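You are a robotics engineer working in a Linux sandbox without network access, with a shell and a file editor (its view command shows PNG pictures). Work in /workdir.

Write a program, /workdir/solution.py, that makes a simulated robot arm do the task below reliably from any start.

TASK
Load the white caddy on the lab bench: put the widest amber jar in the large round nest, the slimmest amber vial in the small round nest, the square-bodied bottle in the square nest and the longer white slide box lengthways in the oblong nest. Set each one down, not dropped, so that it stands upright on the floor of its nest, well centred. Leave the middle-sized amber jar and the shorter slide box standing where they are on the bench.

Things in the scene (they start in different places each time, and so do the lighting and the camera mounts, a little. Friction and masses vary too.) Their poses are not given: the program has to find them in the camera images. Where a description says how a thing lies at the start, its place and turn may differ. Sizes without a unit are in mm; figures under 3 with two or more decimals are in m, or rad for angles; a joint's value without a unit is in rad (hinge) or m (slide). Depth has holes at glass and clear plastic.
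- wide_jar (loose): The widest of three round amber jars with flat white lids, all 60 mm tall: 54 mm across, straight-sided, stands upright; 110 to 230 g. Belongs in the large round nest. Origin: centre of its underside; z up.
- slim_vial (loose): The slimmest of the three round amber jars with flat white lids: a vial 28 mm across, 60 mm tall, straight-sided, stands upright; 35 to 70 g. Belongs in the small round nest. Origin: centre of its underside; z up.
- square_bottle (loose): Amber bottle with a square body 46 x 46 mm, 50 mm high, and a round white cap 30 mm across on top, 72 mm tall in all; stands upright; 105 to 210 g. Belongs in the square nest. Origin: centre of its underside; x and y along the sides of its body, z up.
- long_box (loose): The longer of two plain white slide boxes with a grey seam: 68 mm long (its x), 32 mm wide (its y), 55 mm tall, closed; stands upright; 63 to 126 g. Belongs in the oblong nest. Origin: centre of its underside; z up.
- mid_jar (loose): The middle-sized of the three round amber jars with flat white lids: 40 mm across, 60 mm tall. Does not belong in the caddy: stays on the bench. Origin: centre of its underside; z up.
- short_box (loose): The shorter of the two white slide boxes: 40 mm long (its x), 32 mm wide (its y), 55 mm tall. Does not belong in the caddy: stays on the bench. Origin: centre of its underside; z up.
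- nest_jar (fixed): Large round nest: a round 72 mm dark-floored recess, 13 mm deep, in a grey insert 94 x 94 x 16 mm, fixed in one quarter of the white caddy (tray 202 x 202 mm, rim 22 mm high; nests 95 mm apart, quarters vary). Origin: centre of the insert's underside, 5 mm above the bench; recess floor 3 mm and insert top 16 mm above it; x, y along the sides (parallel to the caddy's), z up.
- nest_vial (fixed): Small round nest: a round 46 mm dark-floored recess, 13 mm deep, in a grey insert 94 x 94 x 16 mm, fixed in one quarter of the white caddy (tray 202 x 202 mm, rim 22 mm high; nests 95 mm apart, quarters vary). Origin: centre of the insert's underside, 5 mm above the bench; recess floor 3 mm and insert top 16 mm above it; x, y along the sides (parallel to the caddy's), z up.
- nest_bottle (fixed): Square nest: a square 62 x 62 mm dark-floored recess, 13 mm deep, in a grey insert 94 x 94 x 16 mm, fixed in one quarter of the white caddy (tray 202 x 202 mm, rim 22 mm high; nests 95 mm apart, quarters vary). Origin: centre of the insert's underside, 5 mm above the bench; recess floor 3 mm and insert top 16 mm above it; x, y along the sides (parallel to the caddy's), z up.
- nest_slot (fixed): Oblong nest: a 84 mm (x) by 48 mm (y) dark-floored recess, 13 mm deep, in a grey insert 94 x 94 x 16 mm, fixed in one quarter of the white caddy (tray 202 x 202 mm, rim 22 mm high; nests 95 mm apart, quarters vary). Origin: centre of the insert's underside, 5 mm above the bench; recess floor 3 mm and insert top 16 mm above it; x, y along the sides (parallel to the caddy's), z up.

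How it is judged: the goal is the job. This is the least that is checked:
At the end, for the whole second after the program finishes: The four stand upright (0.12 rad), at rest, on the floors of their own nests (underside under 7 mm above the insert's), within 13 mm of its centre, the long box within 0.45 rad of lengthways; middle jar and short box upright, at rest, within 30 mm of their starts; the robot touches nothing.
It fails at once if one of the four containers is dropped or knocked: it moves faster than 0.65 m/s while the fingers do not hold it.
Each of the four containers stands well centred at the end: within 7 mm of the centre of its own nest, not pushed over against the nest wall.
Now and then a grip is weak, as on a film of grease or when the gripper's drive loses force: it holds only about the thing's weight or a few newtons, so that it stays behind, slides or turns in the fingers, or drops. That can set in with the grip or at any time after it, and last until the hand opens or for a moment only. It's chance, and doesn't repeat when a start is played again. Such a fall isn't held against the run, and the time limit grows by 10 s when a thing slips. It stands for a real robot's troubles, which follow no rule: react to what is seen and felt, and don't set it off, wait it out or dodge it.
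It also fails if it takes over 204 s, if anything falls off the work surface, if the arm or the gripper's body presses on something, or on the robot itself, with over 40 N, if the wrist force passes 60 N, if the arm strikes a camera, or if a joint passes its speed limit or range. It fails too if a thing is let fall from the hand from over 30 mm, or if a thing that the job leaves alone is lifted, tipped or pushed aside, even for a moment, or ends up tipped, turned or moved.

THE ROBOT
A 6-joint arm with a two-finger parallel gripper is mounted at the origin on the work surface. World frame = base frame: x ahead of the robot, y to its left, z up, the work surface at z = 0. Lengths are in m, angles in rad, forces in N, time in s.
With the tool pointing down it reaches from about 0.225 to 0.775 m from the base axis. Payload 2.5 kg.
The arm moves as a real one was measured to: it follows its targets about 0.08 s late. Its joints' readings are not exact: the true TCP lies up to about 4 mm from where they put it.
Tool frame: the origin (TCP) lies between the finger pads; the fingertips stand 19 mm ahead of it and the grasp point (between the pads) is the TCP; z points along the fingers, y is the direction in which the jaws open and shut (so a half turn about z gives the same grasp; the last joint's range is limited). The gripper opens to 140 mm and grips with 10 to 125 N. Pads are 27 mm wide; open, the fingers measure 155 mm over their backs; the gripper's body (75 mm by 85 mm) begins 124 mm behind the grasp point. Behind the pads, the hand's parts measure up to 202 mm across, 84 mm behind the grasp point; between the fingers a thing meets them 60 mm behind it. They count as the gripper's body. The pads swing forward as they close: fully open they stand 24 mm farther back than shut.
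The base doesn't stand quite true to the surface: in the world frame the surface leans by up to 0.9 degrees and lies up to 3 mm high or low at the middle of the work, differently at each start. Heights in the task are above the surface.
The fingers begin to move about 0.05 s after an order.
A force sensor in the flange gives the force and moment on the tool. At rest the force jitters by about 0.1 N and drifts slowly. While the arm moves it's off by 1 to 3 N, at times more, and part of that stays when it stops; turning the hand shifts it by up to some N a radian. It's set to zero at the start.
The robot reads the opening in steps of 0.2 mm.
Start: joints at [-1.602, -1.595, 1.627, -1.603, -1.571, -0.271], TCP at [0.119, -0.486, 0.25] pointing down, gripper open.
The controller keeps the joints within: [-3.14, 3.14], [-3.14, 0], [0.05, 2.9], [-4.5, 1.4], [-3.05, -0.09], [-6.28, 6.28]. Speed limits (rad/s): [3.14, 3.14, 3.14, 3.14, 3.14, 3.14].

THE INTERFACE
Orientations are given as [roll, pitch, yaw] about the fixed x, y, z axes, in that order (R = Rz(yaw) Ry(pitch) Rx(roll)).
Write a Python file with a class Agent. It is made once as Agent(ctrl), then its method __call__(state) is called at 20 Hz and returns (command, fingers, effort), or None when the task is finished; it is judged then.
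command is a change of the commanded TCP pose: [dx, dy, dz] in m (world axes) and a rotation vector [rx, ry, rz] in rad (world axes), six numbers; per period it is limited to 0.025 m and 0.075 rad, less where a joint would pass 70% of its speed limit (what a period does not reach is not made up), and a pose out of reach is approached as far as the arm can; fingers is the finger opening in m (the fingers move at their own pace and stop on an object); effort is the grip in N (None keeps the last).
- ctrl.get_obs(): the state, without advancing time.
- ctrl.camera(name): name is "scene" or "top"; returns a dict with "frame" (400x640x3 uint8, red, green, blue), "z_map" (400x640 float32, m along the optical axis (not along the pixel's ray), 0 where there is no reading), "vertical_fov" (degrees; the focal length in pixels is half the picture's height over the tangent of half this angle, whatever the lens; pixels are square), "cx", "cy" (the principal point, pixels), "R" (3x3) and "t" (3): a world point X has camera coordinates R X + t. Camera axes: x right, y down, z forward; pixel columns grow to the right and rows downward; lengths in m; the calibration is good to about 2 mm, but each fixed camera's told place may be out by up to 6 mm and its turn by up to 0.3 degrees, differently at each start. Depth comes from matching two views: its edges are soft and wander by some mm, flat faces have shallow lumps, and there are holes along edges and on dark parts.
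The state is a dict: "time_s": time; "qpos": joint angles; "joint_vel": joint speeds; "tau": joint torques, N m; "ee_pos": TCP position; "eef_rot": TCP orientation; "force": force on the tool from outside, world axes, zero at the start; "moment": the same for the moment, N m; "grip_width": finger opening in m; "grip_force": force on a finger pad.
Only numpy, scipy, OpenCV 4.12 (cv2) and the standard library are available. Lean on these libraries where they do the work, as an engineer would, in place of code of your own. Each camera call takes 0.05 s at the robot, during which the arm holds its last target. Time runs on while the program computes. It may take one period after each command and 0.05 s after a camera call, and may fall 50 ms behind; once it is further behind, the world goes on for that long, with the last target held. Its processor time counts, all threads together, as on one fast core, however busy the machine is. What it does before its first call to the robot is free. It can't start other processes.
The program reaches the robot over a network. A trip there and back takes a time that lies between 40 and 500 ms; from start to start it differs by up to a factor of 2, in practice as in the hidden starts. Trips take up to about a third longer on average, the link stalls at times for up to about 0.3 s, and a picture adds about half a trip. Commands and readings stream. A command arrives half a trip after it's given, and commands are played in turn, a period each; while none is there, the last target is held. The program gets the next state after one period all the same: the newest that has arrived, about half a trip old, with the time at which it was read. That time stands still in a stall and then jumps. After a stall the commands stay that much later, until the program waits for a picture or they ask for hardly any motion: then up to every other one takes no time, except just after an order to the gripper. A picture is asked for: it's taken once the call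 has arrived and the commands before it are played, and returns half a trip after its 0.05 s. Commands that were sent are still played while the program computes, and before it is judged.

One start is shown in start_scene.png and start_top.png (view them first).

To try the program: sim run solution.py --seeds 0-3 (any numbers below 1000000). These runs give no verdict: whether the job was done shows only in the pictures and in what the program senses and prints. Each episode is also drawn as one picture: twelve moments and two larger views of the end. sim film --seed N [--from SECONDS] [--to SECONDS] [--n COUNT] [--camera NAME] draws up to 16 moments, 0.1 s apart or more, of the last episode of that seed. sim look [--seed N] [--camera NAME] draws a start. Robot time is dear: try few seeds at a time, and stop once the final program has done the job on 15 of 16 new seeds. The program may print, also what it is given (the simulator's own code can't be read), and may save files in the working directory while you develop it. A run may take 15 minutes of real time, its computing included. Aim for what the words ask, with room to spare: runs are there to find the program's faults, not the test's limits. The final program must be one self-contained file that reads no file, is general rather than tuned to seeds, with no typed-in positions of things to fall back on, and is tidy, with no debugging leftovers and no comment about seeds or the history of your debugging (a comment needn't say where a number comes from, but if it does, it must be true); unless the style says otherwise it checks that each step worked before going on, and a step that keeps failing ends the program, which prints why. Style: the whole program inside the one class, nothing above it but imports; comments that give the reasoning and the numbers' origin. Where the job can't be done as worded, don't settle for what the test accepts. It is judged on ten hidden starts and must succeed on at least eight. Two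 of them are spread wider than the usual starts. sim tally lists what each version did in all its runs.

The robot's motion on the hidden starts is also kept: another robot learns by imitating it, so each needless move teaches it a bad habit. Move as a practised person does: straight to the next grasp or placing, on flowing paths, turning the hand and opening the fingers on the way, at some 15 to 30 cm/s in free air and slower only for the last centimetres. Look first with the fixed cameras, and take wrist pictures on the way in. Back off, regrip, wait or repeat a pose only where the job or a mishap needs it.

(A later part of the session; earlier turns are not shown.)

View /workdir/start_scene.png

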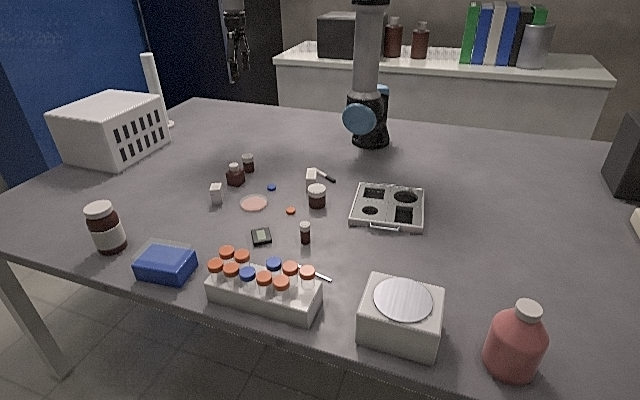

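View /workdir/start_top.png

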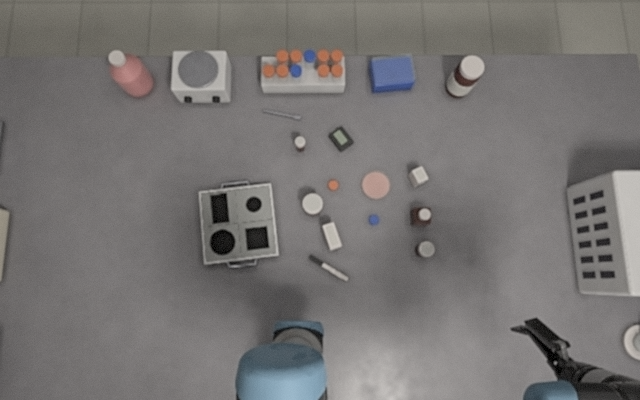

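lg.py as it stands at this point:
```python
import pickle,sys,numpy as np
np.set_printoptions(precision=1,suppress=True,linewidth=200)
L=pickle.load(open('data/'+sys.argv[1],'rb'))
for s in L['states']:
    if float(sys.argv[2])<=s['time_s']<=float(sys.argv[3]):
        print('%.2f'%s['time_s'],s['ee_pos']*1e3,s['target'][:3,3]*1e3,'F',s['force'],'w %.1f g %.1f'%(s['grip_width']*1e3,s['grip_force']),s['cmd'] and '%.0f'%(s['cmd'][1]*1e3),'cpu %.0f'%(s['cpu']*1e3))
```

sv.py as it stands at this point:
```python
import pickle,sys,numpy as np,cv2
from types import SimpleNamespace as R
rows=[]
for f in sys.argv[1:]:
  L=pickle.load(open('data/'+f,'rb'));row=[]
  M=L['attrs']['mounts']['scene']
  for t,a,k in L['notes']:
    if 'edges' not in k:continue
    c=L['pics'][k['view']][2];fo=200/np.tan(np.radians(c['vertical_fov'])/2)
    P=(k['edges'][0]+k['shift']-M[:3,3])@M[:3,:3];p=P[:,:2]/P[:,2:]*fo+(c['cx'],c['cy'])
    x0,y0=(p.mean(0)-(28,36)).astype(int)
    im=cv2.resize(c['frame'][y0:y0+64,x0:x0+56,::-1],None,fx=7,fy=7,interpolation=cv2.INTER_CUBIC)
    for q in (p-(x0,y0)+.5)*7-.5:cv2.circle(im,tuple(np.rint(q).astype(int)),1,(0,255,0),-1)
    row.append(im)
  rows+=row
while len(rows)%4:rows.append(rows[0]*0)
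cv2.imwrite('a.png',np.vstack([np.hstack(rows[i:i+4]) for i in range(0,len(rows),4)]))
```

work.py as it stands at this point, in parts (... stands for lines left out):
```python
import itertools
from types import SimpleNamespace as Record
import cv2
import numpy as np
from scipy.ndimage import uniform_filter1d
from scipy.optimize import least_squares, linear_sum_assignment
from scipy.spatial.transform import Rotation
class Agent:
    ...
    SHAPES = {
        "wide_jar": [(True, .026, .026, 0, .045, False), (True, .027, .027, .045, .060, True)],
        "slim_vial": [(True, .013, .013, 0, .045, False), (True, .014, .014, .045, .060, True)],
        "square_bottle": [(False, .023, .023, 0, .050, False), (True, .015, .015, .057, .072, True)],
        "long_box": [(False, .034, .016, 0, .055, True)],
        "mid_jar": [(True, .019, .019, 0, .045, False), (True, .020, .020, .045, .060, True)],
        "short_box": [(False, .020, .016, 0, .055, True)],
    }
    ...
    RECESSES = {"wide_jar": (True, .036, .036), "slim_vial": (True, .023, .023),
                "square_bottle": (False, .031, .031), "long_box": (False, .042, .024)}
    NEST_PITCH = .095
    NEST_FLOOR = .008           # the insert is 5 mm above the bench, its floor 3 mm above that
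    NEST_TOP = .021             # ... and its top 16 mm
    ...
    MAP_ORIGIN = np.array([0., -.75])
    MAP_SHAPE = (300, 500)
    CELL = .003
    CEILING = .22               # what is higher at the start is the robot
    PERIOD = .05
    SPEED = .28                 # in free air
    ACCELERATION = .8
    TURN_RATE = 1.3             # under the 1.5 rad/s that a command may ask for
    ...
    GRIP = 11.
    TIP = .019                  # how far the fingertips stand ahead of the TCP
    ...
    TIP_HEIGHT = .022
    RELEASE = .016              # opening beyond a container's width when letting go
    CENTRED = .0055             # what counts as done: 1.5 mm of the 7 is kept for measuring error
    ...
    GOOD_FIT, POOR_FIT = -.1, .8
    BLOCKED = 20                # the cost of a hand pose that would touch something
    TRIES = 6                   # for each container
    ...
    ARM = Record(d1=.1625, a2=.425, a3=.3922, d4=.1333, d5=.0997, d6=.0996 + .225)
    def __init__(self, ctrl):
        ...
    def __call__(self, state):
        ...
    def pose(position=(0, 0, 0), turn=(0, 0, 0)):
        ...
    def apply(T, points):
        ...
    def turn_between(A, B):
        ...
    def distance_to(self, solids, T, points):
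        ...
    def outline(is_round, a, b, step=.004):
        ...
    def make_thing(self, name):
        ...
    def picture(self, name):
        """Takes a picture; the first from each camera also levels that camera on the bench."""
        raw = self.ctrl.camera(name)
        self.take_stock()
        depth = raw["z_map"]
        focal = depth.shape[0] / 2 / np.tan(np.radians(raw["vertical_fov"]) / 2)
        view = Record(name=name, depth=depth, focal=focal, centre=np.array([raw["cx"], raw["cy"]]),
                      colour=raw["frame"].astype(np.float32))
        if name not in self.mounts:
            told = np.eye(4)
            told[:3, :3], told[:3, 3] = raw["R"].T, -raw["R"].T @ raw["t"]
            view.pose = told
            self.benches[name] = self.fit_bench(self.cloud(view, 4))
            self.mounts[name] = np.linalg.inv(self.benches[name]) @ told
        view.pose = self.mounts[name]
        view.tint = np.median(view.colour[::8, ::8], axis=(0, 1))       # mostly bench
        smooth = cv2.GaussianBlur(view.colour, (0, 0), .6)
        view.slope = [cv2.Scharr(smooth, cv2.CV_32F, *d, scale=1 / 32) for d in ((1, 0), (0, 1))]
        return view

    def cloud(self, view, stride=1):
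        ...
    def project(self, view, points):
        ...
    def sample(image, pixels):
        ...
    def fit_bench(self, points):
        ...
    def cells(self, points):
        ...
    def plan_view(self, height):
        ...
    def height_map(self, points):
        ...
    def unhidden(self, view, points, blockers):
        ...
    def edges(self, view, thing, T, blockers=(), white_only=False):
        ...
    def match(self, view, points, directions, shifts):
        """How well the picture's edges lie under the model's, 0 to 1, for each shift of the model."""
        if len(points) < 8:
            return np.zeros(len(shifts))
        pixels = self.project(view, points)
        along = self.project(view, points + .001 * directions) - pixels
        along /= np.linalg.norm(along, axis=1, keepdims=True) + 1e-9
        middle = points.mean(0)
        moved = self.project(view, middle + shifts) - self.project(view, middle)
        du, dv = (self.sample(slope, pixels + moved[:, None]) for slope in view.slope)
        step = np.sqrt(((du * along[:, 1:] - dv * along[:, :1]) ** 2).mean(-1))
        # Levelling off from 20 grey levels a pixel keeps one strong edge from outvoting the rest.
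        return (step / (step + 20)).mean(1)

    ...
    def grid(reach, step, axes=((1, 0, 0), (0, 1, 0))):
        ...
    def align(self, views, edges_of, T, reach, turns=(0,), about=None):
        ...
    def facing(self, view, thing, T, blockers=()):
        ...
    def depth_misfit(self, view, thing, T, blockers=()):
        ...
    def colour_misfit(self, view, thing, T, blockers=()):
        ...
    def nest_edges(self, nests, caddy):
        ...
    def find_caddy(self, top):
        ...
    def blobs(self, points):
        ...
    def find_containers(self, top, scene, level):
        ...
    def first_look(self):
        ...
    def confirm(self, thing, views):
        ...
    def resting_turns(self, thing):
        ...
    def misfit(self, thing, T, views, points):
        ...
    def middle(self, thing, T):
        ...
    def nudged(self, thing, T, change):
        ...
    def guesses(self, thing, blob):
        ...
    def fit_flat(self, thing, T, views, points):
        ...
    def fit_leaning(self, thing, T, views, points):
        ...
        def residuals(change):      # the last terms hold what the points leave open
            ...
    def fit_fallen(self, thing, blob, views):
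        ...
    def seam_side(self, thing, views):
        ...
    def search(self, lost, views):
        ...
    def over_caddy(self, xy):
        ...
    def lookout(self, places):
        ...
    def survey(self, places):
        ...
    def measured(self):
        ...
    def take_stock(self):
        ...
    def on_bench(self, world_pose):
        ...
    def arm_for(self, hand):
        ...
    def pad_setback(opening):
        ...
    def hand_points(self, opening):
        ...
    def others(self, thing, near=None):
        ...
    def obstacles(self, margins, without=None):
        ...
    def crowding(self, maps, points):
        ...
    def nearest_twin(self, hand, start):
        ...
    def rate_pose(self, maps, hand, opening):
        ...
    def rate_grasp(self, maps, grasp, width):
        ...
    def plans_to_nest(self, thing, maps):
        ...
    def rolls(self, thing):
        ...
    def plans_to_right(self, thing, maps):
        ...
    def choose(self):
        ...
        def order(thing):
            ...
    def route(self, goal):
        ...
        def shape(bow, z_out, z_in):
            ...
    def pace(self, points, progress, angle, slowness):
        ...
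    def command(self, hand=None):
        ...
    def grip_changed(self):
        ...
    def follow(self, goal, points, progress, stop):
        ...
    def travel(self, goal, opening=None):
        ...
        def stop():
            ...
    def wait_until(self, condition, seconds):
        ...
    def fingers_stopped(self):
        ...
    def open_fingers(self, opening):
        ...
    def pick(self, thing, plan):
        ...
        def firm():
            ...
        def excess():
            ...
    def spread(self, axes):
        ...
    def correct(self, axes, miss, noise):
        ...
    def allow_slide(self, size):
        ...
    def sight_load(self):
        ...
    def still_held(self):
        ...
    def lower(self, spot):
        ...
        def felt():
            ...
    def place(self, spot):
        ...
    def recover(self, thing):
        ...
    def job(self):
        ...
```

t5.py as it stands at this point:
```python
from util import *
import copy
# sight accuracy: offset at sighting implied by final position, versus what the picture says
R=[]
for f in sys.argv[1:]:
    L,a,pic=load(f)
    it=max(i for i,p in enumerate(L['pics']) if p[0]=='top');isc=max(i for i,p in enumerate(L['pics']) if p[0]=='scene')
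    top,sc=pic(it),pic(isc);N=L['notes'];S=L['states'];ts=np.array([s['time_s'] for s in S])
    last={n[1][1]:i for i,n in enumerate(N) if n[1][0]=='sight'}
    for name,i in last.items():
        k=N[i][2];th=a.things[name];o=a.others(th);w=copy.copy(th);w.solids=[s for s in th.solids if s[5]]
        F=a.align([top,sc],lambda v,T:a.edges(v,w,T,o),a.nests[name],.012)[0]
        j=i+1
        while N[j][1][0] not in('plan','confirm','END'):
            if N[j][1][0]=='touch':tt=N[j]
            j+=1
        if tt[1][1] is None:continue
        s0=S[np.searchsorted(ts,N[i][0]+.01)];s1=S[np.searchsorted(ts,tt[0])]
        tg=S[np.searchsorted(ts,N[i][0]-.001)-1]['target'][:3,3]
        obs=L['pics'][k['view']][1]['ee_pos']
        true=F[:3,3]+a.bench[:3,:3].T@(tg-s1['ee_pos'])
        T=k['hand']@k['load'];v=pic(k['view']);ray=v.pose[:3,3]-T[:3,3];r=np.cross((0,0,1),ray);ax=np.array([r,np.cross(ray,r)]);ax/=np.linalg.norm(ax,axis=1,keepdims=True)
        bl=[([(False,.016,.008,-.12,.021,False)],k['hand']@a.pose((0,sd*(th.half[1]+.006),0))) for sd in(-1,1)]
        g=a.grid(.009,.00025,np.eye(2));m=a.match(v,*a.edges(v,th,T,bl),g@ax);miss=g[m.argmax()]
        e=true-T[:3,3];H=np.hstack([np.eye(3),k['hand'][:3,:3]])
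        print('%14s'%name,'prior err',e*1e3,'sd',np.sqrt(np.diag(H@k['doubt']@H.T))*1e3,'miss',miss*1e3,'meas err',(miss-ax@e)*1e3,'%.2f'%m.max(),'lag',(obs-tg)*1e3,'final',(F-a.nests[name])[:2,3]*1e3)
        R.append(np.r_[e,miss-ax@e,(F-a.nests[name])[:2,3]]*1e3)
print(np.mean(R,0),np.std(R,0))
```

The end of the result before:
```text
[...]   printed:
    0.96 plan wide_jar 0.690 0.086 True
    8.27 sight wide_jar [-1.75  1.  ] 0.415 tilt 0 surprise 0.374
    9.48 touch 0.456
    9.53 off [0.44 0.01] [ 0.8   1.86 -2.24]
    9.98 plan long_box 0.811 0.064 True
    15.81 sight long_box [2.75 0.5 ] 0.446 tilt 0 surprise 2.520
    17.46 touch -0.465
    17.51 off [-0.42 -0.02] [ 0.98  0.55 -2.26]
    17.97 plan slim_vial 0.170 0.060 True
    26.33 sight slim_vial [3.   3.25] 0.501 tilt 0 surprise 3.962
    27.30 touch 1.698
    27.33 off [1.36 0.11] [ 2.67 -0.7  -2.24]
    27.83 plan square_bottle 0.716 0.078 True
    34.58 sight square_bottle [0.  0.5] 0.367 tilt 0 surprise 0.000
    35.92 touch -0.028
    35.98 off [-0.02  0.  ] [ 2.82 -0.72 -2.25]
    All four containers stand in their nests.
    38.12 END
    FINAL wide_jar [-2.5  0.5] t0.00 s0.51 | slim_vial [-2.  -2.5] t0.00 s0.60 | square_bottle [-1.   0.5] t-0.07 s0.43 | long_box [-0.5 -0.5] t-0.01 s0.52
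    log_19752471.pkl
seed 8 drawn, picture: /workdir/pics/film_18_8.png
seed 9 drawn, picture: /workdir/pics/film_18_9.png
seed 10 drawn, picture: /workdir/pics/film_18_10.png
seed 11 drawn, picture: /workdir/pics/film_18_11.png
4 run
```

```bash
cd /workdir; python3 lg.py log_19659814.pkl 129.6 131.3 | cut -c1-130; echo; python3 lg.py log_19659814.pkl 46 58.5 | awk 'NR%6==0'| cut -c1-130; python3 sv.py log_19659814.pkl; python3 t5.py log_19753471.pkl log_19763106.pkl log_19745561.pkl log_19752471.pkl 2>&1| tail -18 | cut -c1-125,150-
```

View /workdir/a.png

```text
129.61 [ 481.  -148.6   35.1] [ 481.1 -148.5   31. ] F [-1.3  0.5  0.5] w 100.0 g 0.0 0 cpu 0
129.66 [ 481.  -148.6   33.5] [ 481.1 -148.5   31. ] F [-1.5  0.8  0. ] w 100.0 g 0.0 0 cpu 2
129.72 [ 481.  -148.5   32.2] [ 481.1 -148.5   31. ] F [-0.9  0.4 -0.3] w 100.0 g 0.0 0 cpu 2
129.77 [ 481.  -148.5   31.4] [ 481.1 -148.5   31. ] F [-0.9  0.3 -0.4] w 100.0 g 0.0 0 cpu 0
129.84 [ 481.1 -148.5   31. ] [ 481.1 -148.5   31. ] F [-1.2  0.5 -0.4] w 86.0 g 0.0 0 cpu 0
129.89 [ 481.1 -148.5   31. ] [ 481.1 -148.5   31. ] F [-0.8  0.7 -0.5] w 73.6 g 0.1 0 cpu 0
129.90 [ 481.1 -148.5   31. ] [ 481.1 -148.5   31. ] F [-4.3 -7.2  0.5] w 71.5 g 0.0 0 cpu 0
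129.93 [ 481.  -148.5   31.1] [ 481.1 -148.5   31.9] F [-1.   0.9  1.2] w 67.6 g 12.7 0 cpu 12
129.98 [ 481.1 -148.5   31.1] [ 481.1 -148.5   32.7] F [-1.2  0.6  1. ] w 67.6 g 12.8 0 cpu 0
130.06 [ 481.1 -148.5   31.1] [ 481.1 -148.5   34.5] F [-1.2  0.5  1.1] w 67.6 g 12.8 0 cpu 2
130.11 [ 481.1 -148.5   31.1] [ 481.1 -148.6   37.1] F [-0.7 -0.9 -0.2] w 67.6 g 11.9 0 cpu 0
130.18 [ 481.1 -148.5   31.1] [ 481.  -148.6   40.6] F [-0.8  0.3  0.3] w 67.6 g 11.8 0 cpu 1
130.23 [ 481.1 -148.5   31.1] [ 481.  -148.7   44.8] F [-0.8  0.5  0.6] w 67.6 g 11.8 0 cpu 2
130.28 [ 481.1 -148.5   31.1] [ 481.  -148.7   49.8] F [-0.9  0.5  0.7] w 67.6 g 11.8 0 cpu 1
130.32 [ 481.1 -148.5   31.1] [ 480.9 -148.8   55.5] F [-1.   0.4  0.7] w 67.6 g 11.8 0 cpu 0
130.38 [ 481.1 -148.5   31.1] [ 480.9 -149.1   62.1] F [-0.9  0.5  0.4] w 67.6 g 11.8 0 cpu 0
130.43 [ 481.  -148.5   31.2] [ 480.7 -149.9   69.3] F [-0.9  0.3 -1.2] w 67.6 g 11.7 0 cpu 0
130.49 [ 481.  -148.5   31.8] [ 480.4 -151.3   77.1] F [-0.6  0.7 -1.5] w 67.6 g 11.6 0 cpu 0
130.54 [ 481.  -148.5   32.8] [ 480.  -153.6   84.2] F [-0.5  0.8 -1.9] w 67.6 g 11.4 0 cpu 0
130.59 [ 481.  -148.5   34.5] [ 479.5 -156.4   90. ] F [-0.7  0.9 -2.4] w 67.4 g 11.3 0 cpu 0
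130.62 [ 481.  -148.5   35.6] [ 479.  -159.6   94.5] F [-0.8  1.2 -2.4] w 67.4 g 11.3 0 cpu 0
130.67 [ 481.  -148.6   38.3] [ 478.5 -162.8   97.6] F [-1.3  0.5 -2. ] w 67.4 g 11.3 0 cpu 0
130.72 [ 480.9 -148.6   42.5] [ 477.9 -166.   100. ] F [-0.2  0.7 -2. ] w 67.4 g 11.3 0 cpu 0
130.78 [ 480.9 -148.6   47. ] [ 477.4 -169.4  101.8] F [-0.1  1.  -2.5] w 67.2 g 11.3 0 cpu 2
130.82 [ 480.9 -148.7   52.3] [ 476.9 -172.7  103.1] F [-0.5  1.2 -1.5] w 66.0 g 11.1 0 cpu 1
130.89 [ 480.8 -149.1   60.6] [ 476.5 -174.7  103.5] F [-0.2  1.  -0.8] w 43.5 g 0.0 0 cpu 2
130.94 [ 480.7 -149.8   67.7] [ 476.4 -175.7  103.8] F [-0.9  0.6  0.3] w 23.2 g 0.0 0 cpu 0
130.99 [ 480.5 -151.1   75.1] [ 476.4 -175.7  103.8] F [-1.2  1.4 -1.2] w 3.4 g 0.0 0 cpu 0
131.04 [ 480.2 -153.2   82.1] [ 476.4 -175.7  103.8] F [-1.   1.2 -0.2] w 0.0 g 0.0 0 cpu 0
131.07 [ 480.  -154.5   85.3] [ 476.4 -175.7  103.8] F [-0.5  0.8  0.3] w 0.0 g 0.0 0 cpu 0
131.12 [ 479.6 -157.4   90.6] [ 476.3 -175.8  104.6] F [0.4 1.2 0.8] w 0.0 g 0.0 0 cpu 112

46.24 [507.6 354.3  52.9] [507.5 354.1  71.9] F [-3.6  1.9 -0.9] w 27.1 g 13.3 0 cpu 0
46.55 [507.6 354.2  53.7] [509.4 348.  113.8] F [-3.   2.1 -2.3] w 27.1 g 13.2 0 cpu 0
46.83 [507.4 354.   69.8] [521.7 313.3 139. ] F [-3.9  2.4 -2.4] w 27.1 g 13.2 0 cpu 0
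47.17 [509.9 346.9 115.3] [536.4 265.4 140.8] F [-4.6  2.6 -1. ] w 27.1 g 13.2 0 cpu 0
47.48 [522.8 309.9 139.5] [547.7 219.1 137.6] F [-3.9  2.  -1.7] w 27.1 g 13.2 0 cpu 0
47.77 [537.3 262.  140.4] [555.9 174.7 134.5] F [-4.   2.3 -1.8] w 27.1 g 13.2 0 cpu 0
48.05 [547.6 219.6 137.5] [561.2 131.9 131.4] F [-2.8  2.2 -2. ] w 27.1 g 13.2 0 cpu 0
48.39 [556.7 169.1 134. ] [563.9  90.3 128.5] F [-4.5  1.8 -0.8] w 27.1 g 13.2 0 cpu 0
48.68 [561.6 127.7 131. ] [564.2  49.4 125.5] F [-2.7  2.4 -1.9] w 27.1 g 13.2 0 cpu 0
48.99 [564.1  85.  128. ] [562.2   8.7 122.6] F [-2.4  1.1 -0.1] w 27.1 g 13.2 0 cpu 0
49.29 [564.1  44.2 125.1] [557.9 -32.1 119.6] F [-1.6  2.  -1.1] w 27.1 g 13.2 0 cpu 0
49.59 [561.8   3.5 122.2] [551.  -73.6 116.6] F [-2.8  1.8  0.2] w 27.1 g 13.2 0 cpu 0
49.88 [557.5 -35.1 119.3] [ 541.4 -116.2  113.4] F [-0.8  1.  -0.3] w 27.1 g 13.2 0 cpu 0
50.17 [550.5 -76.7 116.3] [ 528.8 -160.3  110.1] F [-2.4 -0.1  0.9] w 27.1 g 13.2 0 cpu 0
50.49 [ 540.1 -121.8  112.9] [ 512.7 -206.   106.6] F [-2.4  1.2  0.5] w 27.1 g 13.2 0 cpu 0
50.78 [ 527.4 -164.8  109.7] [ 493.8 -251.    97.7] F [-0.4  0.6 -0.2] w 27.1 g 13.2 0 cpu 0
51.08 [ 511.4 -209.4  106.1] [ 483.3 -273.5   81.5] F [ 0.4  0.5 -1.6] w 27.1 g 13.2 0 cpu 0
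51.35 [ 494.2 -250.5   97.6] [ 481.9 -276.4   71. ] F [ 0.2  0.4 -1.6] w 27.1 g 13.2 0 cpu 0
52.33 [ 481.9 -276.5   70.2] [ 481.8 -276.5   76.1] F [-0.9  0.1 -0.5] w 27.1 g 13.2 0 cpu 0
52.60 [ 481.9 -276.5   70.2] [ 481.  -275.9  101.1] F [-0.8  0.1 -0.5] w 27.1 g 13.2 0 cpu 0
52.97 [ 481.7 -276.5   77.6] [ 479.6 -274.    98.5] F [-0.9  0.4 -1.4] w 27.1 g 13.2 0 cpu 0
53.27 [ 481.1 -275.9  101.1] [ 478.3 -272.1   87. ] F [-0.8  0.8 -0.4] w 27.1 g 13.2 0 cpu 0
53.58 [ 479.6 -273.9   97.2] [ 477.4 -270.7   77.1] F [-0.9  0.4  0.6] w 27.1 g 13.2 0 cpu 0
53.86 [ 478.2 -272.1   87. ] [ 477.1 -270.2   71.1] F [-1.6  1.4  0.5] w 27.1 g 13.2 0 cpu 0
54.82 [ 477.1 -270.2   71.1] [ 476.2 -268.    74.8] F [-1.7  0.8 -0.6] w 27.1 g 13.2 0 cpu 1
55.17 [ 477.1 -270.1   71.1] [ 475.5 -266.1   77. ] F [-1.4  0.7 -0.5] w 27.1 g 13.2 0 cpu 2
56.15 [ 475.3 -265.6   75.7] [ 476.2 -263.3   68.3] F [-2.1  1.3 -1.1] w 27.1 g 13.2 0 cpu 0
56.51 [ 475.3 -265.6   75.7] [ 476.7 -262.    44.1] F [-2.1  1.2 -1. ] w 27.1 g 13.2 0 cpu 0
56.79 [ 476.4 -262.5   63.1] [ 476.7 -262.    41.4] F [-2.9  0.9  0.6] w 27.1 g 13.2 0 cpu 0
57.11 [ 476.6 -261.9   43.1] [ 476.7 -262.    41. ] F [-2.4  1.4 -0.6] w 27.1 g 13.2 0 cpu 0
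57.41 [ 476.7 -261.9   41.3] [ 476.7 -261.9   40.3] F [-1.8  1.9 -0.3] w 27.1 g 13.2 0 cpu 0
57.70 [ 476.7 -261.9   41. ] [ 476.7 -261.9   40. ] F [-1.8  1.9 -0.1] w 27.1 g 13.2 0 cpu 0
58.01 [ 476.8 -262.1   40.3] [ 476.7 -261.9   40.5] F [-3.   1.6  3.9] w 27.1 g 13.5 43 cpu 0
58.32 [ 476.9 -262.1   40.2] [ 476.7 -261.9   40.5] F [-3.4  2.1  4.8] w 27.1 g 13.6 43 cpu 0
      wide_jar prior err [ 2.2  0.2 -2.4] sd [3.  3.8 1.4] miss [ 0.8 -1.2] meas err [0.7 1.9] 0.45 lag [0.  0.1 1.1] final [
 square_bottle prior err [ 1.3 -1.7 -1.9] sd [2.3 2.9 1.4] miss [5.8 1.5] meas err [7.6 3.7] 0.36 lag [-0.1 -0.3  1.2] final 
     slim_vial prior err [-3.  -1.4 -2.7] sd [2.3 1.9 1.4] miss [0.2 1.8] meas err [1.5 2.4] 0.46 lag [-0.2  0.   1.2] final 
      long_box prior err [ 2.  -1.4 -1.8] sd [2.7 1.8 1.4] miss [-1.5 -0.8] meas err [0.1 1.7] 0.62 lag [ 0.1 -0.2  1.2] fina
 square_bottle prior err [2.4 4.9 0.4] sd [2.5 4.4 1.4] miss [3.5 0. ] meas err [-1.3  1.1] 0.42 lag [-0.   0.6  0.9] final [
      wide_jar prior err [ 1.3  0.  -0.9] sd [2.4 2.1 1.4] miss [ 0.  -0.2] meas err [0.1 1.2] 0.44 lag [-0.1 -0.   1.1] fina
      long_box prior err [-0.3  0.1 -1. ] sd [2.4 1.9 1.4] miss [-0.5  3. ] meas err [-0.6  3.6] 0.57 lag [-0.4 -0.1  1.1] fi
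     slim_vial prior err [-1.   0.4 -0.6] sd [2.3 1.7 1.4] miss [0.  1.5] meas err [-0.5  1.4] 0.47 lag [-0.2 -0.   1.2] fina
 square_bottle prior err [8.1 3.4 0.4] sd [5.7 3.3 1.4] miss [ 1.8 -2.5] meas err [-0.3  1.5] 0.40 lag [0.5 0.4 0.9] final [5
      wide_jar prior err [ 1.6  1.3 -0.3] sd [2.3 2.1 1.4] miss [0.5 0.8] meas err [-0.7  1.9] 0.49 lag [-0.2  0.   1.1] fina
     slim_vial prior err [-1.   0.9 -3.3] sd [2.4 1.9 1.4] miss [-0.2 -0.8] meas err [-1.2  1.5] 0.46 lag [ 0.  -0.   1.2] fi
      long_box prior err [-0.9  1.9 -1. ] sd [3.  1.8 1.4] miss [2.  1.2] meas err [-0.1  1.8] 0.48 lag [-0.4  0.2  1.2] fina
      wide_jar prior err [-3.2 -0.4 -1.5] sd [3.8 3.5 1.4] miss [-0.8  1. ] meas err [-0.2  0.6] 0.43 lag [-0.3 -0.3  1.1] fi
      long_box prior err [-0.4  1.8 -0.6] sd [2.6 1.9 1.4] miss [2.8 0.5] meas err [1.  0.9] 0.45 lag [-0.1  0.3  1.2] final 
     slim_vial prior err [-3.1  0.9 -1.6] sd [2.4 2.  1.4] miss [3.  3.3] meas err [1.8 2.9] 0.50 lag [-0.4  0.3  1.2] final 
 square_bottle prior err [-0.7  0.  -1.1] sd [2.3 1.8 1.4] miss [0.2 0.5] meas err [0.2 1. ] 0.37 lag [-0.2 -0.   1.1] final 
[ 0.3  0.7 -1.2  0.5  1.8  0.5  0.3] [2.7 1.7 1.  2.  0.9 1.7 0.9]
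```

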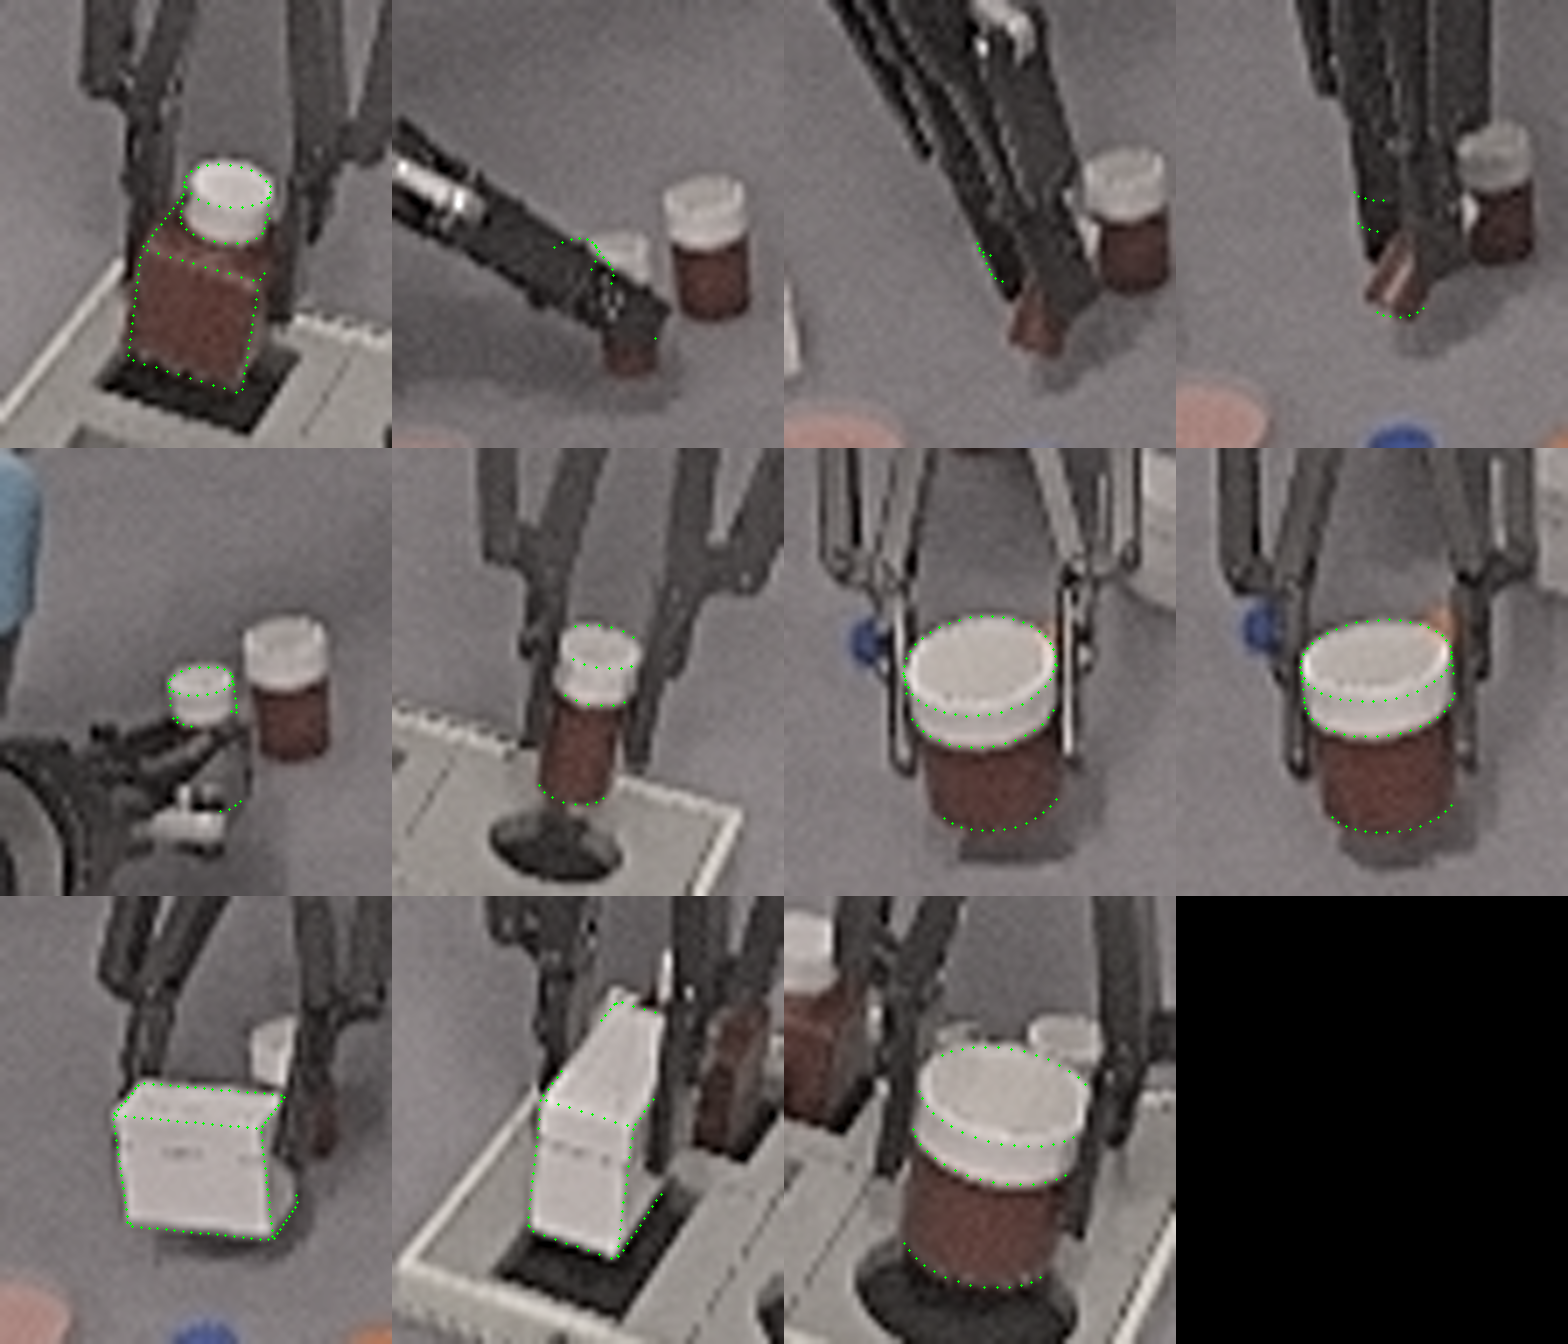

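```bash
cd /workdir; python3 - <<'E'
s=open('work.py').read()
def rep(a,b):
    global s
    assert a in s,a
    s=s.replace(a,b)
rep('''        smooth = cv2.GaussianBlur(view.colour, (0, 0), .6)
''','''        # Edges are sought in brightness and in redness, which shows amber against dark things.
        mix = np.array([(1 / 3, 1 / 3, 1 / 3), np.array([1, -.5, -.5]) * self.RED * view.tint.mean() / view.tint])
        smooth = cv2.GaussianBlur(cv2.transform(view.colour, mix), (0, 0), .6)
''')
rep("** 2).mean(-1))\n        # Levelling","** 2).sum(-1))\n        # Levelling")
rep("    TRIES =","    RED = 2\n    TRIES =")
open('work.py','w').write(s)
t=open('t5.py').read()
t=t.replace("(tg-s1['ee_pos'])","(obs-s1['ee_pos'])").replace("R=[]","R=[];Agent.RED=float(os.environ['RED'])").replace("import copy","import copy,os").replace(",'lag',(obs-tg)*1e3",",len(a.edges(v,th,T,bl)[0])")
t=t.replace("print(np.mean(R,0),np.std(R,0))","np.set_printoptions(precision=2);print(np.mean(R,0),np.std(R,0))")
t=t.replace("    L,a,pic=load(f)\n","    L,a,pic=load(f)\n")
open('t5.py','w').write(t)
E
for r in 0 1.5 3; do echo RED $r; RED=$r python3 t5.py log_19753471.pkl log_19763106.pkl log_19745561.pkl log_19752471.pkl log_18488899.pkl log_18460566.pkl log_18513193.pkl log_18458655.pkl | grep -E 'bottle|^\['; done; python3 sv.py log_19753471.pkl log_19763106.pkl log_19745561.pkl log_19752471.pkl
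```

View /workdir/a.png

```text
RED 0
 square_bottle prior err [ 1.2 -2.  -0.8] sd [2.3 2.9 1.4] miss [5.8 1.5] meas err [7.9 2.6] 0.36 100 final [ 1.  -0.5]
 square_bottle prior err [2.4 5.5 1.3] sd [2.5 4.4 1.4] miss [ 3.  -0.2] meas err [-2.5  0.1] 0.42 104 final [2.  1.5]
 square_bottle prior err [8.6 3.8 1.4] sd [5.7 3.3 1.4] miss [ 1.8 -2.5] meas err [-0.6  1. ] 0.40 98 final [5.  1.5]
 square_bottle prior err [-0.9  0.   0. ] sd [2.3 1.8 1.4] miss [0.  0.5] meas err [-0. -0.] 0.37 101 final [-0.5  0. ]
 square_bottle prior err [ 0.3  2.8 -0.1] sd [2.9 1.5 1.2] miss [3.3 0.8] meas err [0.5 1.2] 0.37 104 final [3.  3.5]
 square_bottle prior err [-4.5 -2.3 -0.6] sd [3.1 1.8 1.2] miss [-1.8  3.5] meas err [-0.1  1.5] 0.40 104 final [0. 0.]
 square_bottle prior err [-1.   2.6 -0.1] sd [3.7 3.7 1.2] miss [ 1.2 -0.2] meas err [-1.5 -0.4] 0.42 102 final [2.5 1.5]
 square_bottle prior err [ 0.   2.6 -1.1] sd [3.9 3.8 1.2] miss [3.  0.5] meas err [0.4 1.4] 0.43 108 final [1.  0.5]
[-0.48  0.96 -0.36  0.02  0.62  0.53  0.39] [2.38 1.8  1.13 1.77 0.88 1.71 0.96]
RED 1.5
 square_bottle prior err [ 1.2 -2.  -0.8] sd [2.3 2.9 1.4] miss [-1.8 -0.2] meas err [0.4 0.9] 0.37 100 final [ 1.  -0.5]
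 square_bottle prior err [2.4 5.5 1.3] sd [2.5 4.4 1.4] miss [3.8 0.2] meas err [-1.7  0.6] 0.44 104 final [2.  1.5]
 square_bottle prior err [8.6 3.8 1.4] sd [5.7 3.3 1.4] miss [ 1.8 -2.5] meas err [-0.6  1. ] 0.41 98 final [5.  1.5]
 square_bottle prior err [-0.9  0.   0. ] sd [2.3 1.8 1.4] miss [0.  2.8] meas err [-0.   2.2] 0.38 101 final [-0.5  0. ]
 square_bottle prior err [ 0.3  2.8 -0.1] sd [2.9 1.5 1.2] miss [3.  0.8] meas err [0.2 1.2] 0.39 104 final [3.  3.5]
 square_bottle prior err [-4.5 -2.3 -0.6] sd [3.1 1.8 1.2] miss [-1.5  3.8] meas err [0.2 1.7] 0.43 104 final [0. 0.]
 square_bottle prior err [-1.   2.6 -0.1] sd [3.7 3.7 1.2] miss [ 1.  -0.2] meas err [-1.8 -0.4] 0.42 102 final [2.5 1.5]
 square_bottle prior err [ 0.   2.6 -1.1] sd [3.9 3.8 1.2] miss [1.8 0. ] meas err [-0.9  0.9] 0.44 108 final [1.  0.5]
[-0.48  0.96 -0.36 -0.28  0.63  0.53  0.39] [2.38 1.8  1.13 0.97 0.85 1.71 0.96]
RED 3
 square_bottle prior err [ 1.2 -1.5 -0.8] sd [2.3 2.9 1.4] miss [-1.5 -0.2] meas err [0.2 0.9] 0.40 100 final [1. 0.]
 square_bottle prior err [2.4 5.5 1.3] sd [2.5 4.4 1.4] miss [3.8 0.2] meas err [-1.7  0.6] 0.47 104 final [2.  1.5]
 square_bottle prior err [8.6 3.8 1.4] sd [5.7 3.3 1.4] miss [ 3.3 -2.3] meas err [0.9 1.3] 0.42 98 final [5.  1.5]
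 square_bottle prior err [-0.9  0.   0. ] sd [2.3 1.8 1.4] miss [0.  2.8] meas err [-0.   2.2] 0.41 101 final [-0.5  0. ]
 square_bottle prior err [-0.2  2.8 -0.1] sd [2.9 1.5 1.2] miss [3.  0.8] meas err [0.2 0.9] 0.42 104 final [2.5 3.5]
 square_bottle prior err [-4.5 -2.3 -0.6] sd [3.1 1.8 1.2] miss [-1.5  3.5] meas err [0.2 1.5] 0.47 104 final [0. 0.]
 square_bottle prior err [-1.   2.6 -0.1] sd [3.7 3.7 1.2] miss [1. 0.] meas err [-1.8 -0.2] 0.44 102 final [2.5 1.5]
 square_bottle prior err [ 0.   2.6 -1.1] sd [3.9 3.8 1.2] miss [2.3 0.2] meas err [-0.4  1.2] 0.46 108 final [1.  0.5]
[-0.52  0.98 -0.36 -0.21  0.63  0.5   0.4 ] [2.36 1.78 1.13 0.97 0.84 1.68 0.95]
```

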